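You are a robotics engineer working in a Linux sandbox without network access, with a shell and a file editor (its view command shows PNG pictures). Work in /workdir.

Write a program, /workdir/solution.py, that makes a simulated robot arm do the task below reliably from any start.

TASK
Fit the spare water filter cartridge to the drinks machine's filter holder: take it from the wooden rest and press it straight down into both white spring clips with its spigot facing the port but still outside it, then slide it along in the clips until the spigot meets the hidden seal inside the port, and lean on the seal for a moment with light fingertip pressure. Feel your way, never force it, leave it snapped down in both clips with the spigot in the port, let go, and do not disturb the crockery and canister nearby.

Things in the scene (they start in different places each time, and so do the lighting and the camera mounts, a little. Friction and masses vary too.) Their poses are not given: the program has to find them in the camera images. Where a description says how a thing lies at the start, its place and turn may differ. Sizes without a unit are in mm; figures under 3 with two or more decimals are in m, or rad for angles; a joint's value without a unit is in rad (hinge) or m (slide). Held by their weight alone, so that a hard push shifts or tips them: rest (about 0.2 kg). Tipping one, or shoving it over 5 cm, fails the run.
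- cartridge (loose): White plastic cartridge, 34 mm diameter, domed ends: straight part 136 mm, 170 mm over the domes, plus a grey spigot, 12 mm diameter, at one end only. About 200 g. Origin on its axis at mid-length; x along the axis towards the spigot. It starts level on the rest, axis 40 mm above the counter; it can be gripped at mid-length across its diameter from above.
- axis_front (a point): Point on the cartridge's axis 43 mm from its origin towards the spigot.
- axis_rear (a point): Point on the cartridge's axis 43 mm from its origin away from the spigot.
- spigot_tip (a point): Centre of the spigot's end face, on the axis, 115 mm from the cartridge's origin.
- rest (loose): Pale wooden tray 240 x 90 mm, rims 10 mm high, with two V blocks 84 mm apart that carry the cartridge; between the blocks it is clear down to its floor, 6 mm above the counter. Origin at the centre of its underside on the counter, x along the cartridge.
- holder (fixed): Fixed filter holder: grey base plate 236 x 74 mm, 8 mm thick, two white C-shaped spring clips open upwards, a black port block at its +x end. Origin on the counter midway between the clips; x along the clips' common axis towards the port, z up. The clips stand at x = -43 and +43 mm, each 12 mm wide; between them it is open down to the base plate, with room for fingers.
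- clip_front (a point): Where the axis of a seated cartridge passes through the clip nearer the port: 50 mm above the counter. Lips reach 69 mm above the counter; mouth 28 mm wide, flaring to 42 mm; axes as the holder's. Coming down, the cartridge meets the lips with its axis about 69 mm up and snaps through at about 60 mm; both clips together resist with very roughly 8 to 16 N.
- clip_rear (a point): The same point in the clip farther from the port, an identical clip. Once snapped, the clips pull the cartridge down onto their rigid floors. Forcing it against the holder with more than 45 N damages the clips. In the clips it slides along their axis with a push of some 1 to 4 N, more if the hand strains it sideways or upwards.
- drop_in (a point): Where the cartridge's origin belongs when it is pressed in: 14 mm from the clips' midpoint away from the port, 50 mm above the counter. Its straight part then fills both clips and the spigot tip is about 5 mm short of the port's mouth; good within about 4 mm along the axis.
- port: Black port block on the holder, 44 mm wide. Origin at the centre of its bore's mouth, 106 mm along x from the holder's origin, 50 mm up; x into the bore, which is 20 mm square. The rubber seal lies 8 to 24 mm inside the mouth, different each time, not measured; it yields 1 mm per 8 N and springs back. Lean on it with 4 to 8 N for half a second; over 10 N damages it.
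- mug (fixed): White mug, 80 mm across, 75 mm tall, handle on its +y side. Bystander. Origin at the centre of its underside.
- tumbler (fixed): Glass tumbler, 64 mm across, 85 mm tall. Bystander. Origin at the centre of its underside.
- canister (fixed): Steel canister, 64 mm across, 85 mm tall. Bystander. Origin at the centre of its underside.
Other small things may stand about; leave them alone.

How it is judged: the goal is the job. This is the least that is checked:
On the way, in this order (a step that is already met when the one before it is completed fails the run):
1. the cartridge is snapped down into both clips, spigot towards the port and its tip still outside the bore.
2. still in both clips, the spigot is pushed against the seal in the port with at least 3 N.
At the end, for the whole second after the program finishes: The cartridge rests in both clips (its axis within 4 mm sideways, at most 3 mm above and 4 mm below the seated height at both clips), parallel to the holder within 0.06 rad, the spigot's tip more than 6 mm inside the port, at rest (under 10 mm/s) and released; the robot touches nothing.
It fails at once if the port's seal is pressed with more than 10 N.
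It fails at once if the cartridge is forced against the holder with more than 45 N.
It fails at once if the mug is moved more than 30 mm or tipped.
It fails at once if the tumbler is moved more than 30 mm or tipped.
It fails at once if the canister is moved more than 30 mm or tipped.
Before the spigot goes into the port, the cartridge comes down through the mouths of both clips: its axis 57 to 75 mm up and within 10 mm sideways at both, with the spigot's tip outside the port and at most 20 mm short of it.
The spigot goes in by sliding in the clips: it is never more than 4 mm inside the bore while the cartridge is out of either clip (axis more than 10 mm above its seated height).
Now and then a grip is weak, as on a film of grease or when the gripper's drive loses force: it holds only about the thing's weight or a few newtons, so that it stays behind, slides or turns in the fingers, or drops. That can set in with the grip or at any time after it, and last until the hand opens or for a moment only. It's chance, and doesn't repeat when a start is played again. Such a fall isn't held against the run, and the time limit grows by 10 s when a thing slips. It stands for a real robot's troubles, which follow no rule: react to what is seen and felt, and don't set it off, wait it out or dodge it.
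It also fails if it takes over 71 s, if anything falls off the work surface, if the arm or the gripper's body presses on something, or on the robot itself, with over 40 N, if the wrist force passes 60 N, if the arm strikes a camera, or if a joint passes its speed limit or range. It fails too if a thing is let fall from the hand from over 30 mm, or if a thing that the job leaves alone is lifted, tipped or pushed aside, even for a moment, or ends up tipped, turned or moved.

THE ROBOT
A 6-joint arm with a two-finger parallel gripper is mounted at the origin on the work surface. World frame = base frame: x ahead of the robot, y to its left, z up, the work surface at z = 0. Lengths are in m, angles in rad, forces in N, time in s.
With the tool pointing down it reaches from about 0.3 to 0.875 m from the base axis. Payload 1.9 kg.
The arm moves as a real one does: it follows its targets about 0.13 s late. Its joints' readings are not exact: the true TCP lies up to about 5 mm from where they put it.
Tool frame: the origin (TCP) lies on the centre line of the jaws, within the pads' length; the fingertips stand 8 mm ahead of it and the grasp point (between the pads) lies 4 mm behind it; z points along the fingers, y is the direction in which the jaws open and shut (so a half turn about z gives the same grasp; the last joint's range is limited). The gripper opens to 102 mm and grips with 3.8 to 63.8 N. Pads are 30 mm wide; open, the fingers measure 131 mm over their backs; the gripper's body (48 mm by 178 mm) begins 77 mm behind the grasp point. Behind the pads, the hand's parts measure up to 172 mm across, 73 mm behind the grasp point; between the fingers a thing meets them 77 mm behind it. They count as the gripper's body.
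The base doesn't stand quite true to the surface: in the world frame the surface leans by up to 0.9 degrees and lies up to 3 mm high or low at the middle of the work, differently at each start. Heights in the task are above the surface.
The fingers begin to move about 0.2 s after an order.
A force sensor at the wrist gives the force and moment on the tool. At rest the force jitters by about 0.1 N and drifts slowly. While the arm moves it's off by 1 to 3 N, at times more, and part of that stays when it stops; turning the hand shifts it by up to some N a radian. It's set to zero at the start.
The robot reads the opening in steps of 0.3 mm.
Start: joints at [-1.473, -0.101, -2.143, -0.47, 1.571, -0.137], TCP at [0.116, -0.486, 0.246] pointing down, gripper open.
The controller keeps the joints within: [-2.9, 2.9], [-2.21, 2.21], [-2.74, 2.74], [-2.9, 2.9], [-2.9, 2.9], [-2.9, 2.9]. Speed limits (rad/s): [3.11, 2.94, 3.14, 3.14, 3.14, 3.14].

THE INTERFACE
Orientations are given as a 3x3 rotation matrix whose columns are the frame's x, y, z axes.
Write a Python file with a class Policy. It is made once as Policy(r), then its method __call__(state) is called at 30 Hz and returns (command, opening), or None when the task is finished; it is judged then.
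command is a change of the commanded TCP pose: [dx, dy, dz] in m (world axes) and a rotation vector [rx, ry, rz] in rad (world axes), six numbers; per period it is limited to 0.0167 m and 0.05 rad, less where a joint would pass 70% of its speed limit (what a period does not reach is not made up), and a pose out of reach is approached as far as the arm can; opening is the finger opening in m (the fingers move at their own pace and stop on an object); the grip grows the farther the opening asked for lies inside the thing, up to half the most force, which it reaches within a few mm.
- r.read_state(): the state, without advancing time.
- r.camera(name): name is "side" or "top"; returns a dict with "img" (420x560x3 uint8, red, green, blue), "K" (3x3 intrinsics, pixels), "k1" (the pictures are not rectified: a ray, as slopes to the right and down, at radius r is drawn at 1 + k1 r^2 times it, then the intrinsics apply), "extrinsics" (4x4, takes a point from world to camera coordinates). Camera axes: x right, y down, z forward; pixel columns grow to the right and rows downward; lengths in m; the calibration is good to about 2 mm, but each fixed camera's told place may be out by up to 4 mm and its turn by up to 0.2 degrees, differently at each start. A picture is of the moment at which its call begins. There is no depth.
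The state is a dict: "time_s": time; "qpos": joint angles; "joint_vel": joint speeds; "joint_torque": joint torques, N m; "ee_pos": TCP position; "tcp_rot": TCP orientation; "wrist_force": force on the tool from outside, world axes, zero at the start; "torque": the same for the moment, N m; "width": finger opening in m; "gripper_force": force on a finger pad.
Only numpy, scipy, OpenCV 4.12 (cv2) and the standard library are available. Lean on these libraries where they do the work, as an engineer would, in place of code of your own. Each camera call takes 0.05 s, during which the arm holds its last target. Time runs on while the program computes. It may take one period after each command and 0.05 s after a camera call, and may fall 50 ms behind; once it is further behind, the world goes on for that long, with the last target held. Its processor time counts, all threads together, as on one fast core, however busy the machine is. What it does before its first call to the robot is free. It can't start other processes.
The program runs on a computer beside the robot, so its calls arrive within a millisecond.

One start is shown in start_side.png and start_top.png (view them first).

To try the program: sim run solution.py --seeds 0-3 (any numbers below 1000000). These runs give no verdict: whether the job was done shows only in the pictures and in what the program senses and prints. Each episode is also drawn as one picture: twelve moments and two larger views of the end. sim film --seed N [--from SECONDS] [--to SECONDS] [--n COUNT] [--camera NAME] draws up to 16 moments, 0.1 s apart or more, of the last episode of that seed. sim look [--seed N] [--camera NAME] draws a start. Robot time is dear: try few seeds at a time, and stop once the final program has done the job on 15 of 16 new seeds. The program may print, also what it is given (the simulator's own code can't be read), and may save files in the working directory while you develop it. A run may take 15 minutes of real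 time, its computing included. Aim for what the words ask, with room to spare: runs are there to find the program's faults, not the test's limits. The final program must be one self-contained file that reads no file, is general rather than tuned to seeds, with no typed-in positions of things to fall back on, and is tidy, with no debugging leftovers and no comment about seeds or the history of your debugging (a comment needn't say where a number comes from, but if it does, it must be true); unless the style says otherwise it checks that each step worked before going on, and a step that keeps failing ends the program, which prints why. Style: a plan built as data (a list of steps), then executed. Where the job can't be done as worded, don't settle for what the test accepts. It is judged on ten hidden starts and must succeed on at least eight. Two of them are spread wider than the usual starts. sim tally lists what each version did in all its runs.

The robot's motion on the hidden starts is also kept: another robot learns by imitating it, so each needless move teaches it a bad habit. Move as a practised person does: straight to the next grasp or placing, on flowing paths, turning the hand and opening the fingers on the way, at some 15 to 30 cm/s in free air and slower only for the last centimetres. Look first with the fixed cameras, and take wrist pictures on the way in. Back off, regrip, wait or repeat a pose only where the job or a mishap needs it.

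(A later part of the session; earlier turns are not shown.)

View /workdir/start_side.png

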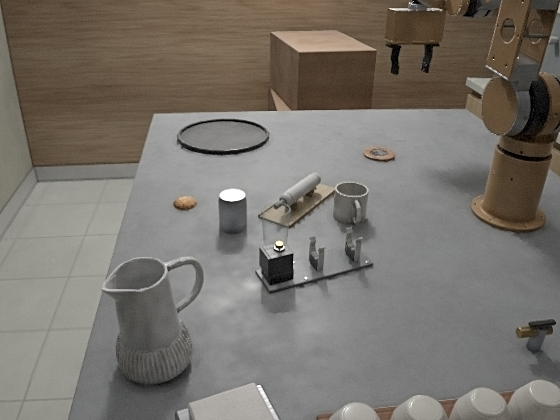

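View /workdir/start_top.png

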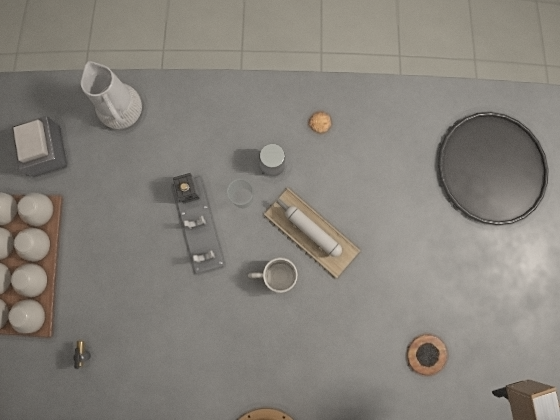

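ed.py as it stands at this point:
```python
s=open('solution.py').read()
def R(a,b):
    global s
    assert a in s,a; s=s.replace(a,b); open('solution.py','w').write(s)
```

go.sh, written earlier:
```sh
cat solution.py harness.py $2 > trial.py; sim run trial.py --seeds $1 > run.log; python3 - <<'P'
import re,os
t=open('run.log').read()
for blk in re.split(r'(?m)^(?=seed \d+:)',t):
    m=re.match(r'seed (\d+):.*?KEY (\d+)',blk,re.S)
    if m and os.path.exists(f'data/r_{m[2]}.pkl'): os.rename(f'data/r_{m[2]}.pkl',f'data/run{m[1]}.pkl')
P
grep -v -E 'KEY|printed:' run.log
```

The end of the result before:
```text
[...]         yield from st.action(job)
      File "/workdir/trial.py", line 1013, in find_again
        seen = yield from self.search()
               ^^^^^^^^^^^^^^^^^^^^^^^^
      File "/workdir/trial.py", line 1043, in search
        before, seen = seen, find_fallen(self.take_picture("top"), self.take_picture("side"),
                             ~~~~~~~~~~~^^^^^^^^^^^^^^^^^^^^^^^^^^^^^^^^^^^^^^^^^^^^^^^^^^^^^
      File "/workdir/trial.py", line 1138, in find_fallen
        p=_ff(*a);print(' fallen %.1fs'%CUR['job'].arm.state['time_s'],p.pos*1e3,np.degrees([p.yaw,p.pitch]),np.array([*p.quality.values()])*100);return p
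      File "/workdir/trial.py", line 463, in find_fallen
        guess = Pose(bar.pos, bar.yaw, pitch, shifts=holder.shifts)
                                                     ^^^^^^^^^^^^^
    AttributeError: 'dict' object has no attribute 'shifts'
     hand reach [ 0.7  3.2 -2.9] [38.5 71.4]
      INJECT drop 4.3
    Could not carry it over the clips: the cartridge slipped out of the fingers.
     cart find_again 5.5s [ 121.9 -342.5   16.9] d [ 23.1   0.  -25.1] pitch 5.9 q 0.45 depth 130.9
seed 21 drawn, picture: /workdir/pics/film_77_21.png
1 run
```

```bash
cd /workdir; python3 - <<'E'
from ed import R
R('self.holder.shifts, last_yaw)','self.holder, last_yaw)')
R('''    seen = towards_spigot(best(pose for pose in found if lowest(pose) > holder.pos[2] - 0.007),
                          views, last_yaw)
''','''    seen = max(found, key=lambda pose: (lowest(pose) > holder.pos[2] - 0.007, pose.score))
    seen = towards_spigot(seen, views, last_yaw)
''')
R('''def find_from_side(''','''def sidestep(cartridge, obstacles):
    """The sideways shift that gets a lying cartridge out from under overhanging rims."""
    shift = 0.0
    for centre, radius in obstacles:
        x, y, _ = cartridge.to_local(at_height(centre, cartridge.pos[2]))
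        gap = np.hypot(max(abs(x) - HALF_STRAIGHT, 0), y) - radius - OUTLINE_RADIUS
        shift -= np.sign(y) * np.clip(0.003 - gap, 0, 0.008)
    return shift * cartridge.rot[:, 1]


def find_from_side(''')
R('''        self.carry_turn = 0.0
''','''        self.carry_turn = 0.0
        self.lift_slant = np.zeros(3)   # sideways travel while the cartridge is lifted
''')
R('cartridge, along = self.cartridge, 0.0','cartridge, along, self.lift_slant = self.cartridge, 0.0, np.zeros(3)')
R('''"there is no room for the fingers")
''','''"there is no room for the fingers")
            self.lift_slant = 2 * sidestep(cartridge, obstacles)    # the rims are half-way up
''')
R('''        arrived = yield from arm.glide(route(arm.pose.pos, goal), self.carry_turn,''','''        arrived = yield from arm.glide(route(arm.pose.pos + self.lift_slant, goal), self.carry_turn,''')
R('''        yield from arm.glide(route(arm.pose.pos, above), wrap(hand.yaw - arm.pose.yaw),
                             hand.pitch - arm.pose.pitch, closing_in, SLIDE_SPEED,
                             stop=lambda: not arm.holding or arm.bumped())
        if arm.bumped():
            yield from arm.recoil()
            return
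''','''        yield from arm.glide(route(arm.pose.pos + self.lift_slant, above),
                             wrap(hand.yaw - arm.pose.yaw), hand.pitch - arm.pose.pitch,
                             closing_in, SLIDE_SPEED, stop=lambda: not arm.holding or arm.bumped())
        if arm.bumped():
            yield from arm.recoil()
            raise StepFailed("the cartridge ran into something")
''')
R('''        yield from self.wait(0.1)

''','''        yield from self.wait(0.4)

''')
E
wc -l solution.py; python3 -m pyflakes solution.py 2>&1 | head -3; echo drop 1.35 >mode; bash go.sh 19,22 f.py; echo drop 0.6 >mode; bash go.sh 21 f.py; echo drop 1.0 >mode; bash go.sh 15 f.py
```

```bash
cd /workdir; sed -n '/^# -.* the job/,$p' solution.py
```

```text
1129 solution.py
seed 19: ran (28.3 s, 1.18 s of it while the program computed)
  peaks (forces smoothed over 0.04 s; joint_speed as a share of its limit): {'wrist_N': 10.21, 'joint_speed': 0.3}
     hand reach [0.4 1.8 2.3] [38.7 74.4]
      INJECT drop 6.2
    Could not carry it over the clips: the cartridge slipped out of the fingers.
     cart find_again 7.3s [-81.5 515.2  23.9] d [  2.4   0.  -19.4] pitch -0.3 q 0.26 depth -72.5
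     fallen 8.9s [ 563.3 -228.    15.1] [-11.3   1. ] [91.  62.2]
     fallen 9.6s [ 563.4 -228.    15.3] [-11.3   0.7] [90.5 59.2]
     hand reach [4.4 6.7 2.7] [35.6 61.5]
     hand carry [5.  5.1 2.7] [38.7 60.1]
     cart carry 18.3s [-14.1  -1.6 106.4] d [-0.3 -0.   0.3] pitch -1.0 q 0.77 depth -5.1
     cart bed 20.9s [-12.8   0.4  49.7] d [ 0.1 -0.  -0.8] pitch -0.2 q 0.75 depth -3.8
     cart release 26.9s [ 9.   0.7 49.9] d [-0.4  0.  -0.7] pitch -0.3 q 0.72 depth 18.0
    The cartridge is fitted.
     SUM snap 10.0 lat 2.9 | fric 0.7 seal max 5.2 total max 5.9 depth 18.4 z 50.5 y 0.7
seed 22: ran (26.25 s, 1.23 s of it while the program computed)
  peaks (forces smoothed over 0.04 s; joint_speed as a share of its limit): {'wrist_N': 6.58, 'joint_speed': 0.4}
     hand reach [-2.   1.6  1.1] [51.3 83.1]
      INJECT drop 5.8
    Could not carry it over the clips: the cartridge slipped out of the fingers.
     cart find_again 6.9s [ 85.1 316.2  17.4] d [-24.1   0.  -22.4] pitch -6.2 q 0.31 depth 94.1
     fallen 8.3s [ 435.  -104.    16.6] [39.3  0.3] [92.4 51.5]
     fallen 8.9s [ 435.  -104.    16.6] [39.3  0.3] [92.3 50.5]
     hand reach [-2.  -0.4  0.5] [45.8 78.3]
     hand carry [-0.4  1.7  0.7] [56.4 55. ]
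     cart carry 17.7s [-15.3   2.8 105.4] d [-2.3 -0.  -0.5] pitch 0.6 q 0.53 depth -6.3
     cart bed 19.9s [-14.    0.1  51.2] d [-0.  -0.  -0.1] pitch -0.1 q 0.59 depth -5.0
     cart release 24.9s [ 3.6  0.1 51.2] d [-0.2 -0.  -0.9] pitch 0.0 q 0.63 depth 12.6
    The cartridge is fitted.
     SUM snap 8.1 lat 3.6 | fric 1.0 seal max 5.3 total max 6.3 depth 12.8 z 52.1 y 0.1
seed 19 drawn, picture: /workdir/pics/film_79_19.png
seed 22 drawn, picture: /workdir/pics/film_79_22.png
2 run
seed 21: ran (54.49 s, 3.81 s of it while the program computed)
  peaks (forces smoothed over 0.04 s; joint_speed as a share of its limit): {'wrist_N': 10.28, 'joint_speed': 0.35}
     hand reach [ 0.7  3.3 -2.9] [39.1 71.2]
      INJECT drop 4.4
    Could not carry it over the clips: the cartridge slipped out of the fingers.
     cart find_again 5.5s [ 119.7 -342.2   16.3] d [ 20.9  -0.  -25.7] pitch -5.6 q 0.39 depth 128.7
     fallen 7.3s [497.  -84.2  18.5] [-19.5   2.6] [86.4 51.3]
     fallen 8.0s [496.9 -84.2  18.6] [-19.5   2.5] [86.6 50.7]
     hand reach [ 0.8  3.7 -2.2] [43.  67.2]
     cart find_again 19.0s [  92.7 -338.8   30.7] d [  2.7   0.  -11.2] pitch 6.7 q 0.41 depth 101.7
     fallen 21.1s [527.5 -67.9  20.7] [-21.2   2.4] [83.8 49.4]
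     fallen 21.7s [527.5 -67.9  20.6] [-21.2   2.6] [83.6 49.6]
     hand reach [ 0.3  3.6 -2.6] [39.1 67. ]
     cart find_again 32.2s [ 104.9 -340.4   14.3] d [ 15.9   0.  -27.6] pitch 3.3 q 0.39 depth 113.9
     fallen 34.1s [517.8 -93.7  20.5] [-15.    2.5] [87.1 52.8]
     fallen 34.7s [518.3 -94.1  16.5] [-14.8   1.2] [87.6 50.8]
     fallen 35.3s [517.8 -93.7  20.4] [-14.9   2.8] [86.9 52.6]
     fallen 36.0s [517.8 -93.7  20.8] [-14.9   2.6] [87.1 52.1]
     hand reach [ 1.1  3.6 -2.8] [43.1 65. ]
     hand carry [-1.9  4.8 -0.7] [41.5 70.9]
     cart carry 45.2s [-16.5   0.4 102.6] d [ 1.9 -0.  -5.7] pitch -1.4 q 0.61 depth -7.5
     cart bed 48.2s [-13.3  -0.8  50. ] d [ 0.3 -0.  -0.3] pitch 0.2 q 0.60 depth -4.3
     cart release 53.1s [ 2.1 -1.2 49.6] d [-0.2 -0.  -1.5] pitch 0.3 q 0.68 depth 11.1
    The cartridge is fitted.
     SUM snap 8.3 lat 3.7 | fric 0.7 seal max 5.3 total max 6.0 depth 11.3 z 51.1 y -1.2
seed 21 drawn, picture: /workdir/pics/film_80_21.png
1 run
seed 15: ran (32.81 s, 1.04 s of it while the program computed)
  peaks (forces smoothed over 0.04 s; joint_speed as a share of its limit): {'wrist_N': 13.24, 'joint_speed': 0.4}
     hand reach [-1.5  5.3  4. ] [46.  69.2]
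      INJECT drop 4.7
    Could not carry it over the clips: the cartridge slipped out of the fingers.
     cart find_again 5.8s [  67.7 -268.9    8.8] d [  6.7   0.  -28.9] pitch 6.7 q 0.41 depth 76.7
     fallen 7.6s [496.2 104.7  25.4] [11.2 -7.6] [92.7 66. ]
     fallen 8.2s [496.2 104.6  25.7] [11.1 -7.8] [90.9 63.7]
     hand reach [-3.4  3.6  1.4] [42.9 88.8]
     cart find_again 18.6s [  60.8 -269.    38. ] d [-0.3 -0.   0.3] pitch 0.1 q 0.68 depth 69.8
     hand carry [-4.   4.3  2.7] [45.9 63.2]
     cart carry 21.5s [-16.2  -2.  112.1] d [ 0.7 -0.   0.7] pitch 0.1 q 0.71 depth -7.2
     cart bed 24.3s [-12.9   0.5  50.2] d [-0.  -0.   1.5] pitch 0.0 q 0.62 depth -3.9
     cart release 31.5s [14.2 -0.4 50.4] d [-0.3 -0.  -0.7] pitch -0.0 q 0.64 depth 23.2
    The cartridge is fitted.
     SUM snap 12.5 lat 4.1 | fric 1.2 seal max 5.2 total max 6.5 depth 23.6 z 51.0 y -0.4
seed 15 drawn, picture: /workdir/pics/film_81_15.png
1 run
```

```text
# ----------------------------------------------------------------------------------- the job

SEEN = 0.36         # least fit score at which a thing counts as seen
LEAST_TILT = 0.04   # a smaller tilt in the fingers is within the side camera's error


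class Job:
    """What is known of the scene, and the actions that the plan's steps name."""

    def __init__(self, robot, arm):
        self.robot, self.arm = robot, arm
        self.holder = None
        self.on_rest = None             # where the cartridge lay at the start
        self.overview = None            # the top picture of that moment
        self.cartridge = None           # where it last lay outside the hand
        self.in_clips = False           # it lies in the clips, or on them and ready to be pressed
        self.bias = np.zeros(3)         # the TCP as the cameras see it, less the joints' reading
        self.rest_bias = None           # the same over the rest
        self.held = Pose(GRASP_POINT, 0.0)      # the cartridge in the hand's frame
        self.carry_turn = 0.0
        self.lift_slant = np.zeros(3)   # sideways travel while the cartridge is lifted
        self.free_load = np.zeros((2, 3))       # at the wrist, with the cartridge hanging free
        self.floor_z = 0.0              # the TCP's height with the cartridge on the clips' floors
        self.friction = MOST_FRICTION
        self.pictures = {}

    # -- seeing

    def take_picture(self, camera):
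        hand = self.arm.measured(self.robot.read_state())
        view = View(camera, self.robot.camera(camera))
        self.pictures[camera] = view, hand
        return view

    def measure_hand(self, target):
        """Update `bias` near a target from a new side picture and the last top picture."""
        self.take_picture("side")
        (top, earlier), (side, hand) = self.pictures["top"], self.pictures["side"]
        lid = HAND_BODY[2][1] * Z
        moved = top.project(earlier.to_world(lid)) - top.project(hand.to_world(lid))
        guess = replace(hand, shifts={**target.shifts, "top": target.shifts["top"] + moved})
        seen = fit(partial(hand_model, self.arm.state["width"]), guess, [top, side],
                   (0.006, 0.006, 0.006, 0.005, 0.005), 6, 0.2)
        if seen.score > SEEN:
            self.bias = seen.pos - hand.pos

    def measure_held(self):
        """Update `held` from the last side picture; return whether the cartridge was seen."""
        side, hand = self.pictures["side"]
        hand = replace(hand, pos=hand.pos + self.bias)
        seen = find_from_side(side, self.held_by(hand))
        if seen.score > SEEN:
            tilt = seen.pitch - hand.pitch
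            self.held = Pose(hand.to_local(seen.pos), 0.0, tilt if abs(tilt) > LEAST_TILT else 0.0)
        return seen.score > SEEN

    def held_by(self, hand):
        return Pose(hand.to_world(self.held.pos), hand.yaw, hand.pitch + self.held.pitch,
                    shifts=self.holder.shifts)

    def held_at(self, tcp):
        return self.held_by(replace(self.arm.pose, pos=tcp + self.bias))

    def height(self, tcp):
        return self.holder.to_local(self.held_at(tcp).pos)[2]

    def depth(self, cartridge):
        """How far the spigot's tip is inside the port."""
        return self.holder.to_local(cartridge.pos)[0] + TIP_X - MOUTH_X

    def seated(self, cartridge):
        _, y, z = self.holder.to_local(cartridge.pos)
        return (abs(y) < 0.005 and abs(z - SEAT_HEIGHT) < 0.0045
                and abs(cartridge.pitch - self.holder.pitch) < 2 * LEAST_TILT)

    def fallen(self):
        """Whether the cartridge lies neither on its rest nor on the holder."""
        on_rest = np.abs(self.on_rest.to_local(self.cartridge.pos)) < [0.04, 0.015, 0.008]
        on_holder = np.abs(self.holder.to_local(self.cartridge.pos) - 0.06 * Z) < [0.02, 0.01, 0.02]
        return not (on_rest.all() or on_holder.all())

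    def off_centre(self):
        return abs(self.held.pos[0]) > 0.004

    # -- feeling

    def felt(self, periods=1):
        """The holder's force on the cartridge, in the holder's axes."""
        return (self.arm.load(periods) - self.free_load)[0] @ self.holder.rot

    def seesaw(self):
        """The holder's pitching moment on the cartridge, about the point between the clips."""
        force, moment = (self.arm.load() - self.free_load) @ self.holder.rot
        sensor = self.holder.to_local(self.arm.tcp + self.bias)[0] * X + SENSOR_HEIGHT * Z
        return (moment + np.cross(sensor, force))[1]

    def seal_force(self):
        return -self.felt(2)[0] - self.friction

    def advance(self, distance):
        """One period along the clips, centred in them and just clear of their rigid floors."""
        require(self.arm.holding, "the cartridge left the fingers")
        axis, sideways = self.holder.rot.T[:2]
        relief = UPWARD_GIVE * max(self.felt()[2] - 1.5, 0)
        self.floor_z += distance * axis[2] + relief
        rise = relief + 0.06 * (self.floor_z + 0.0006 - self.arm.tcp[2])
        return self.arm.nudge(distance * axis + 0.5 * SIDEWAYS_GIVE * self.felt()[1] * sideways
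                              + rise * Z)

    # -- the actions

    def survey(self):
        top, side = self.take_picture("top"), self.take_picture("side")
        cartridge = find_on_rest(top, side)
        holder = find_holder(top, side, cartridge.shifts)
        require(holder.quality["top"] > 0.48, "the holder is not to be seen")
        require(cartridge.score > SEEN, "the cartridge is not to be seen")
        self.holder, self.on_rest, self.cartridge, self.overview = holder, cartridge, cartridge, top
        yield from ()

    def choose_turns(self):
        """The least turns, to the grasp and on to the holder, that keep the wrist in range."""
        def cost(turns):
            wrist = [self.arm.state["qpos"][5] + bearing(thing.pos) - bearing(self.arm.tcp) - turn
                     for thing, turn in zip((self.cartridge, self.holder), np.cumsum(turns))]
            return max(np.abs(wrist).max(), WRIST_RANGE), np.abs(turns).sum()

        to_grasp = wrap(self.cartridge.yaw - self.arm.pose.yaw) + np.pi * np.arange(-2, 3)
        to_holder = wrap(self.holder.yaw - self.cartridge.yaw) + 2 * np.pi * np.arange(-1, 2)
        return min(product(to_grasp, to_holder), key=cost)

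    def reach(self):
        arm, cartridge = self.arm, self.cartridge
        turn, self.carry_turn = self.choose_turns()
        # The hand is symmetric: its forward side is whichever will face the spigot.
        yaw = cartridge.yaw - turn
        arm.pose = Pose(arm.pose.pos, yaw, arm.pose.pitch * np.cos(yaw - arm.pose.yaw))
        grasp = cartridge.to_world(-self.held.pos)
        goal = grasp - self.bias
        fallen = self.fallen()

        def correct():
            self.measure_hand(cartridge)
            arm.correction[:3] = grasp - self.bias - goal

        if np.linalg.norm((goal - arm.tcp)[:2]) < 0.03 and abs(turn) < 0.15 and arm.tcp[2] < 0.12:
            waypoints, events = [at_height(goal, (goal[2] + 2 * arm.pose.pos[2]) / 3), goal], []
        else:
            waypoints = route(arm.pose.pos, goal)
            events = zip((0.085, 0.083) if fallen else (0.05, 0.036),
                         (partial(self.take_picture, "top"), correct))
        arm.opening = NARROW if fallen or self.in_clips else OPEN
        arrived = yield from arm.glide(waypoints, turn, cartridge.pitch - arm.pose.pitch,
                                       groping if fallen else closing_in,
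                                       events=events, stop=arm.bumped)
        if self.rest_bias is None:
            self.rest_bias = self.bias
        if not arrived:
            yield from arm.recoil()
        require(arrived, "something is in the fingers' way")

    def grip(self):
        arm = self.arm
        arm.opening = SHUT
        yield from arm.wait(0.2)
        self.free_load = arm.load(3) - [WEIGHT * Z, np.zeros(3)]
        yield from arm.wait(0.6, until=lambda: arm.holding and arm.state["gripper_force"] > 20)
        require(arm.holding, "the fingers did not close on the cartridge")

    def carry(self):
        arm, holder = self.arm, self.holder
        hover = holder.to_world([DROP_IN_X, 0, HOVER_HEIGHT])
        goal = hover - GRASP_POINT - self.bias

        def correct():
            self.measure_hand(holder)
            seen = self.measure_held()
            require(seen, "the cartridge is not to be seen in the hand")
            require(abs(self.held.pitch) < 0.2, "the cartridge turned in the fingers")
            require(abs(DROP_IN_X - self.held.pos[0]) < FINGER_ROOM,
                    "the cartridge slid in the fingers")
            hand = Pose(hover - self.bias, holder.yaw, holder.pitch - self.held.pitch)
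            arm.correction[:] = *(hand.to_world(-self.held.pos) - goal), -self.held.pitch

        events = [(0.032, partial(self.take_picture, "top")), (0.021, correct)]
        arrived = yield from arm.glide(route(arm.pose.pos + self.lift_slant, goal), self.carry_turn,
                                       holder.pitch - arm.pose.pitch, closing_in, PRESS_SPEED,
                                       events, stop=lambda: not arm.holding or arm.bumped())
        require(arm.holding, "the cartridge slipped out of the fingers")
        if not arrived:
            yield from arm.recoil()
        require(arrived, "the cartridge ran into something")
        self.in_clips = True

    def press(self):
        """Go straight down, giving way sideways, through the snap and onto the clips' floors."""
        arm, rot = self.arm, self.holder.rot
        start = self.held_at(arm.pose.pos)
        snapped, peak = self.seated(start), 0.0
        tilt = 0.0 if snapped else start.pitch - self.holder.pitch
        while True:
            require(arm.holding, "the cartridge slipped out of the fingers")
            height, above_seat = self.height(arm.tcp), self.height(arm.pose.pos) - SEAT_HEIGHT
            if height > LIP_HEIGHT + 0.005:
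                self.free_load = arm.load(8)
            _, sideways, up = self.felt()
            peak = max(peak, up)
            snapped = snapped or (peak > 3.5 and up < 2.0)
            if height < SEAT_HEIGHT + 0.0045 and up > (4.0 if snapped else 22.0):
                break
            if up > PRESS_LIMIT:
                yield from arm.recoil()
                raise StepFailed("the clips do not give")
            require(height > SEAT_HEIGHT - 0.007, "the cartridge slid up in the fingers")
            step = PERIOD * np.interp(above_seat, [0.004, 0.008], [SEAT_SPEED, PRESS_SPEED])
            levelling = tilt * step / max(above_seat, 0.001)
            tilt -= levelling
            yield arm.nudge(rot @ [0, SIDEWAYS_GIVE * sideways, -step], -levelling)

    def bed(self):
        """Rock about the clip whose floor was met first, until both floors bear the load."""
        arm = self.arm
        for _ in range(round(2.0 / PERIOD)):
            (_, sideways, up), moment = self.felt(), self.seesaw()
            if up > 4.0 and abs(moment) < 0.6 * CLIP_X * up:
                break
            rock = np.clip(0.008 * moment, -0.002, 0.002)
            rise = UPWARD_GIVE * (up - BED_FORCE) - 0.5 * CLIP_X * abs(rock)
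            yield arm.nudge(self.holder.rot @ [0, SIDEWAYS_GIVE * sideways, rise], rock)
        else:
            raise StepFailed("the clips' floors do not both bear it")
        self.floor_z = arm.tcp[2]
        yield arm.nudge((self.floor_z + 0.0003 - arm.pose.pos[2]) * Z)
        self.take_picture("side")
        self.measure_held()
        require(self.seated(self.held_at(arm.tcp)), "the cartridge is not down in both clips")

    def slide(self):
        """Push along the clips, learning their friction, until the seal pushes back."""
        arm = self.arm
        if self.depth(self.held_at(arm.tcp)) > 0.003:
            # It may be on the seal already, and friction can only be felt over a free run.
            for _ in range(round(0.006 / (SLIDE_SPEED * PERIOD))):
                yield self.advance(-SLIDE_SPEED * PERIOD)
        start = free_until = self.depth(self.held_at(arm.tcp))
        self.friction, pushes = MOST_FRICTION, []
        while self.seal_force() < SEAL_FORCE - 1.2:
            depth = self.depth(self.held_at(arm.tcp))
            require(depth < free_until + 0.0025, "the cartridge slides in the fingers")
            require(self.holder.to_local(arm.tcp + self.bias)[0] < FINGER_ROOM,
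                    "the fingers reached the front clip before the seal was felt")
            if self.seal_force() > 1.0:
                yield self.advance(SEAL_GIVE * (SEAL_FORCE - self.seal_force()))
                continue
            free_until = depth
            if depth > start + 0.0015:
                pushes.append((depth, -self.felt()[0]))
            recent = [push for at, push in pushes if 0.001 < depth - at < 0.005]
            if len(recent) > 3:
                self.friction = min(np.median(recent), MOST_FRICTION)
            aimed = self.depth(self.held_at(arm.pose.pos))
            yield self.advance(PERIOD * np.interp(aimed, [0.001, 0.004], [SLIDE_SPEED, FEEL_SPEED]))
        require(self.depth(self.held_at(arm.tcp)) > 0.005, "the spigot is stuck short of the seal")

    def lean(self):
        """Hold a light force on the seal, then ease off so that it cannot spring the spigot out."""
        steady = 0.0
        for _ in range(round(2.0 / PERIOD)):
            steady = steady + PERIOD if 4.3 < self.seal_force() < 7.7 else 0.0
            if steady > 0.5:
                break
            yield self.advance(SEAL_GIVE * (SEAL_FORCE - self.seal_force()))
        for _ in range(round(1.0 / PERIOD)):
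            if self.seal_force() < 1.5:
                break
            yield self.advance(-SEAL_GIVE * self.seal_force())
        require(steady > 0.5, "the force on the seal could not be held")

    def open_fingers(self):
        arm = self.arm
        arm.opening = NARROW
        yield from arm.wait(1.0, until=lambda: arm.state["width"] > NARROW - 0.004)
        require(arm.state["width"] > NARROW - 0.004, "the fingers do not open")

    def release(self):
        self.cartridge = self.held_at(self.arm.tcp)
        yield from self.open_fingers()
        yield from self.arm.glide([self.arm.pose.pos + 0.07 * Z])
        seen = find_from_side(self.take_picture("side"), self.cartridge)
        if seen.score > SEEN:
            require(self.seated(seen) and self.depth(seen) > 0.005, "the cartridge did not stay put")

    def let_go(self):
        """Stop and open the hand. A cartridge in mid-air is first put back on its rest."""
        arm = self.arm
        yield from arm.brake()
        if arm.opening != SHUT:
            return
        if self.in_clips:
            self.cartridge = self.held_at(arm.tcp)
        elif arm.holding:
            yield from self.put_back()
        yield from self.open_fingers()

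    def put_back(self):
        """Lay the cartridge level on both V blocks, the fingers between or beyond them."""
        arm, place, self.bias = self.arm, self.on_rest, self.rest_bias
        grip_x = -self.held.pos[0]
        beyond = abs(grip_x) > CLIP_X
        fingers_x = np.copysign(0.07, grip_x) if beyond else np.clip(grip_x, -REST_ROOM, REST_ROOM)
        self.cartridge = place = replace(place, pos=place.to_world((fingers_x - grip_x) * X))
        hand = Pose(place.pos - self.bias, place.yaw, place.pitch - self.held.pitch)
        above = hand.to_world(-self.held.pos) + 0.01 * Z
        yield from arm.glide(route(arm.pose.pos + self.lift_slant, above),
                             wrap(hand.yaw - arm.pose.yaw), hand.pitch - arm.pose.pitch,
                             closing_in, SLIDE_SPEED, stop=lambda: not arm.holding or arm.bumped())
        if arm.bumped():
            yield from arm.recoil()
            raise StepFailed("the cartridge ran into something")
        hanging = arm.load(6)[0, 2]
        while arm.holding and arm.load()[0, 2] < hanging + 3 and arm.tcp[2] > above[2] - 0.016:
            yield arm.nudge(-SLIDE_SPEED * PERIOD * Z)
        yield arm.nudge((arm.tcp - arm.pose.pos) * Z)

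    def find_again(self):
        """Look where the cartridge was left; failing that, clear the view and search for it."""
        arm, holder, left = self.arm, self.holder, self.cartridge
        yield from arm.wait(0.1)
        side = self.take_picture("side")
        if self.in_clips:
            seen = best(find_from_side(side, replace(holder, pos=holder.to_world([x, 0, z])))
                        for x, z in ((DROP_IN_X, LIP_HEIGHT), (0, SEAT_HEIGHT)))
            found = SEAT_HEIGHT - 0.004 < holder.to_local(seen.pos)[2] < LIP_HEIGHT + 0.005
        else:
            seen = find_from_side(side, left)
            along, _, up = np.abs(left.to_local(seen.pos))
            found = along < 0.008 and up < 0.004 and abs(seen.pitch - left.pitch) < 0.06
        if not (found and seen.score > SEEN):
            seen = yield from self.search()
        x, y, z = holder.to_local(seen.pos)
        in_line = abs(y) < 0.005 and abs(wrap(seen.yaw - holder.yaw)) < 0.08
        ready = abs(x - DROP_IN_X) < 0.0025 and z < LIP_HEIGHT + 0.005
        self.cartridge = seen
        self.in_clips = in_line and (ready or (self.seated(seen) and abs(x) < FINGER_ROOM))

    def choose_grip(self):
        """Grip at mid-length, or else as near to it as there is room for the fingers."""
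        cartridge, along, self.lift_slant = self.cartridge, 0.0, np.zeros(3)
        if self.fallen():
            obstacles = find_obstacles(self.overview, self.holder, self.on_rest)
            room = {x: min(finger_clearance(cartridge, x, obstacles), 0.005)
                    for x in sorted(0.005 * np.arange(-12, 13), key=abs)}
            along = max(room, key=room.get)
            require(room[along] > -0.002, "there is no room for the fingers")
            self.lift_slant = 2 * sidestep(cartridge, obstacles)    # the rims are half-way up
        elif np.linalg.norm(cartridge.pos - self.on_rest.pos) < 0.05:
            x = self.on_rest.to_local(cartridge.pos)[0]
            along = np.clip(x, -REST_ROOM, REST_ROOM) - x
        # On the counter a higher grip keeps the fingertips above the tray and the base plate.
        self.held = Pose(-along * X + (GRASP_POINT if cartridge.pos[2] > 0.03 else -0.002 * Z), 0.0)
        yield from ()

    def search(self):
        arm, seen = self.arm, None
        aside = Pose(0.2 * Z, np.copysign(0.9, arm.tcp[1])).to_world(INNER_REACH * X)
        yield from arm.glide([at_height(arm.pose.pos, max(arm.pose.pos[2], TRAVEL_HEIGHT)), aside],
                             bearing(aside) - bearing(arm.tcp), -arm.pose.pitch)
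        last_yaw = self.cartridge.yaw + wrap(self.holder.yaw - self.cartridge.yaw) / 2
        for _ in range(10):
            before, seen = seen, find_fallen(self.take_picture("top"), self.take_picture("side"),
                                             self.holder, last_yaw)
            if before and seen.score > SEEN and np.linalg.norm(seen.pos - before.pos) < 0.002:
                return seen
            yield from arm.wait(0.1)
        raise StepFailed("the cartridge is not to be seen lying still")


# ---------------------------------------------------------------------------------- the plan

@dataclass(frozen=True)
class Step:
    """An action checks its own result and raises StepFailed if that is not as it should be."""
    name: str
    action: Callable
    needed: Callable = lambda job: True


FITTING = [
    Step("find the cartridge and the holder", Job.survey, lambda job: job.holder is None),
    Step("reach for the cartridge", Job.reach),
    Step("grip it", Job.grip),
    Step("carry it over the clips", Job.carry, lambda job: not job.in_clips),
    Step("press it into the clips", Job.press),
    Step("bed it in both clips", Job.bed),
    Step("slide it up to the seal", Job.slide),
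    Step("lean on the seal", Job.lean),
    Step("let go and withdraw", Job.release),
]

RELAYING = [
    Step("reach for its free part", Job.reach, Job.off_centre),
    Step("grip its free part", Job.grip, Job.off_centre),
    Step("lay it on the rest", Job.let_go, Job.off_centre),
    Step("find it on the rest", Job.find_again, Job.off_centre),
    Step("choose a grip nearer its middle", Job.choose_grip, Job.off_centre),
]

# A grip far from mid-length takes two layings to bring the middle between the V blocks.
RECOVERY = [
    Step("free the hand", Job.let_go),
    Step("find the cartridge again", Job.find_again),
    Step("choose a new grip", Job.choose_grip),
    *RELAYING,
    *RELAYING,
]


def execute(job):
    plan, failures = deque(FITTING), Counter()
    while plan:
        step = plan.popleft()
        try:
            if step.needed(job):
                yield from step.action(job)
        except StepFailed as why:
            failures[step] += 1
            print(f"Could not {step.name}: {why}.")
            if failures[step] == ATTEMPTS:
                print(f"Giving up: that step has failed {ATTEMPTS} times.")
                return
            plan = deque((RECOVERY if job.holder else []) + FITTING)
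    print("The cartridge is fitted.")


class Policy:
    def __init__(self, r):
        cv2.setNumThreads(1)
        self.arm = Arm(r.read_state())
        self.commands = execute(Job(r, self.arm))

    def __call__(self, state):
        self.arm.update(state)
        command = next(self.commands, None)
        return None if command is None else (command, self.arm.opening)
```

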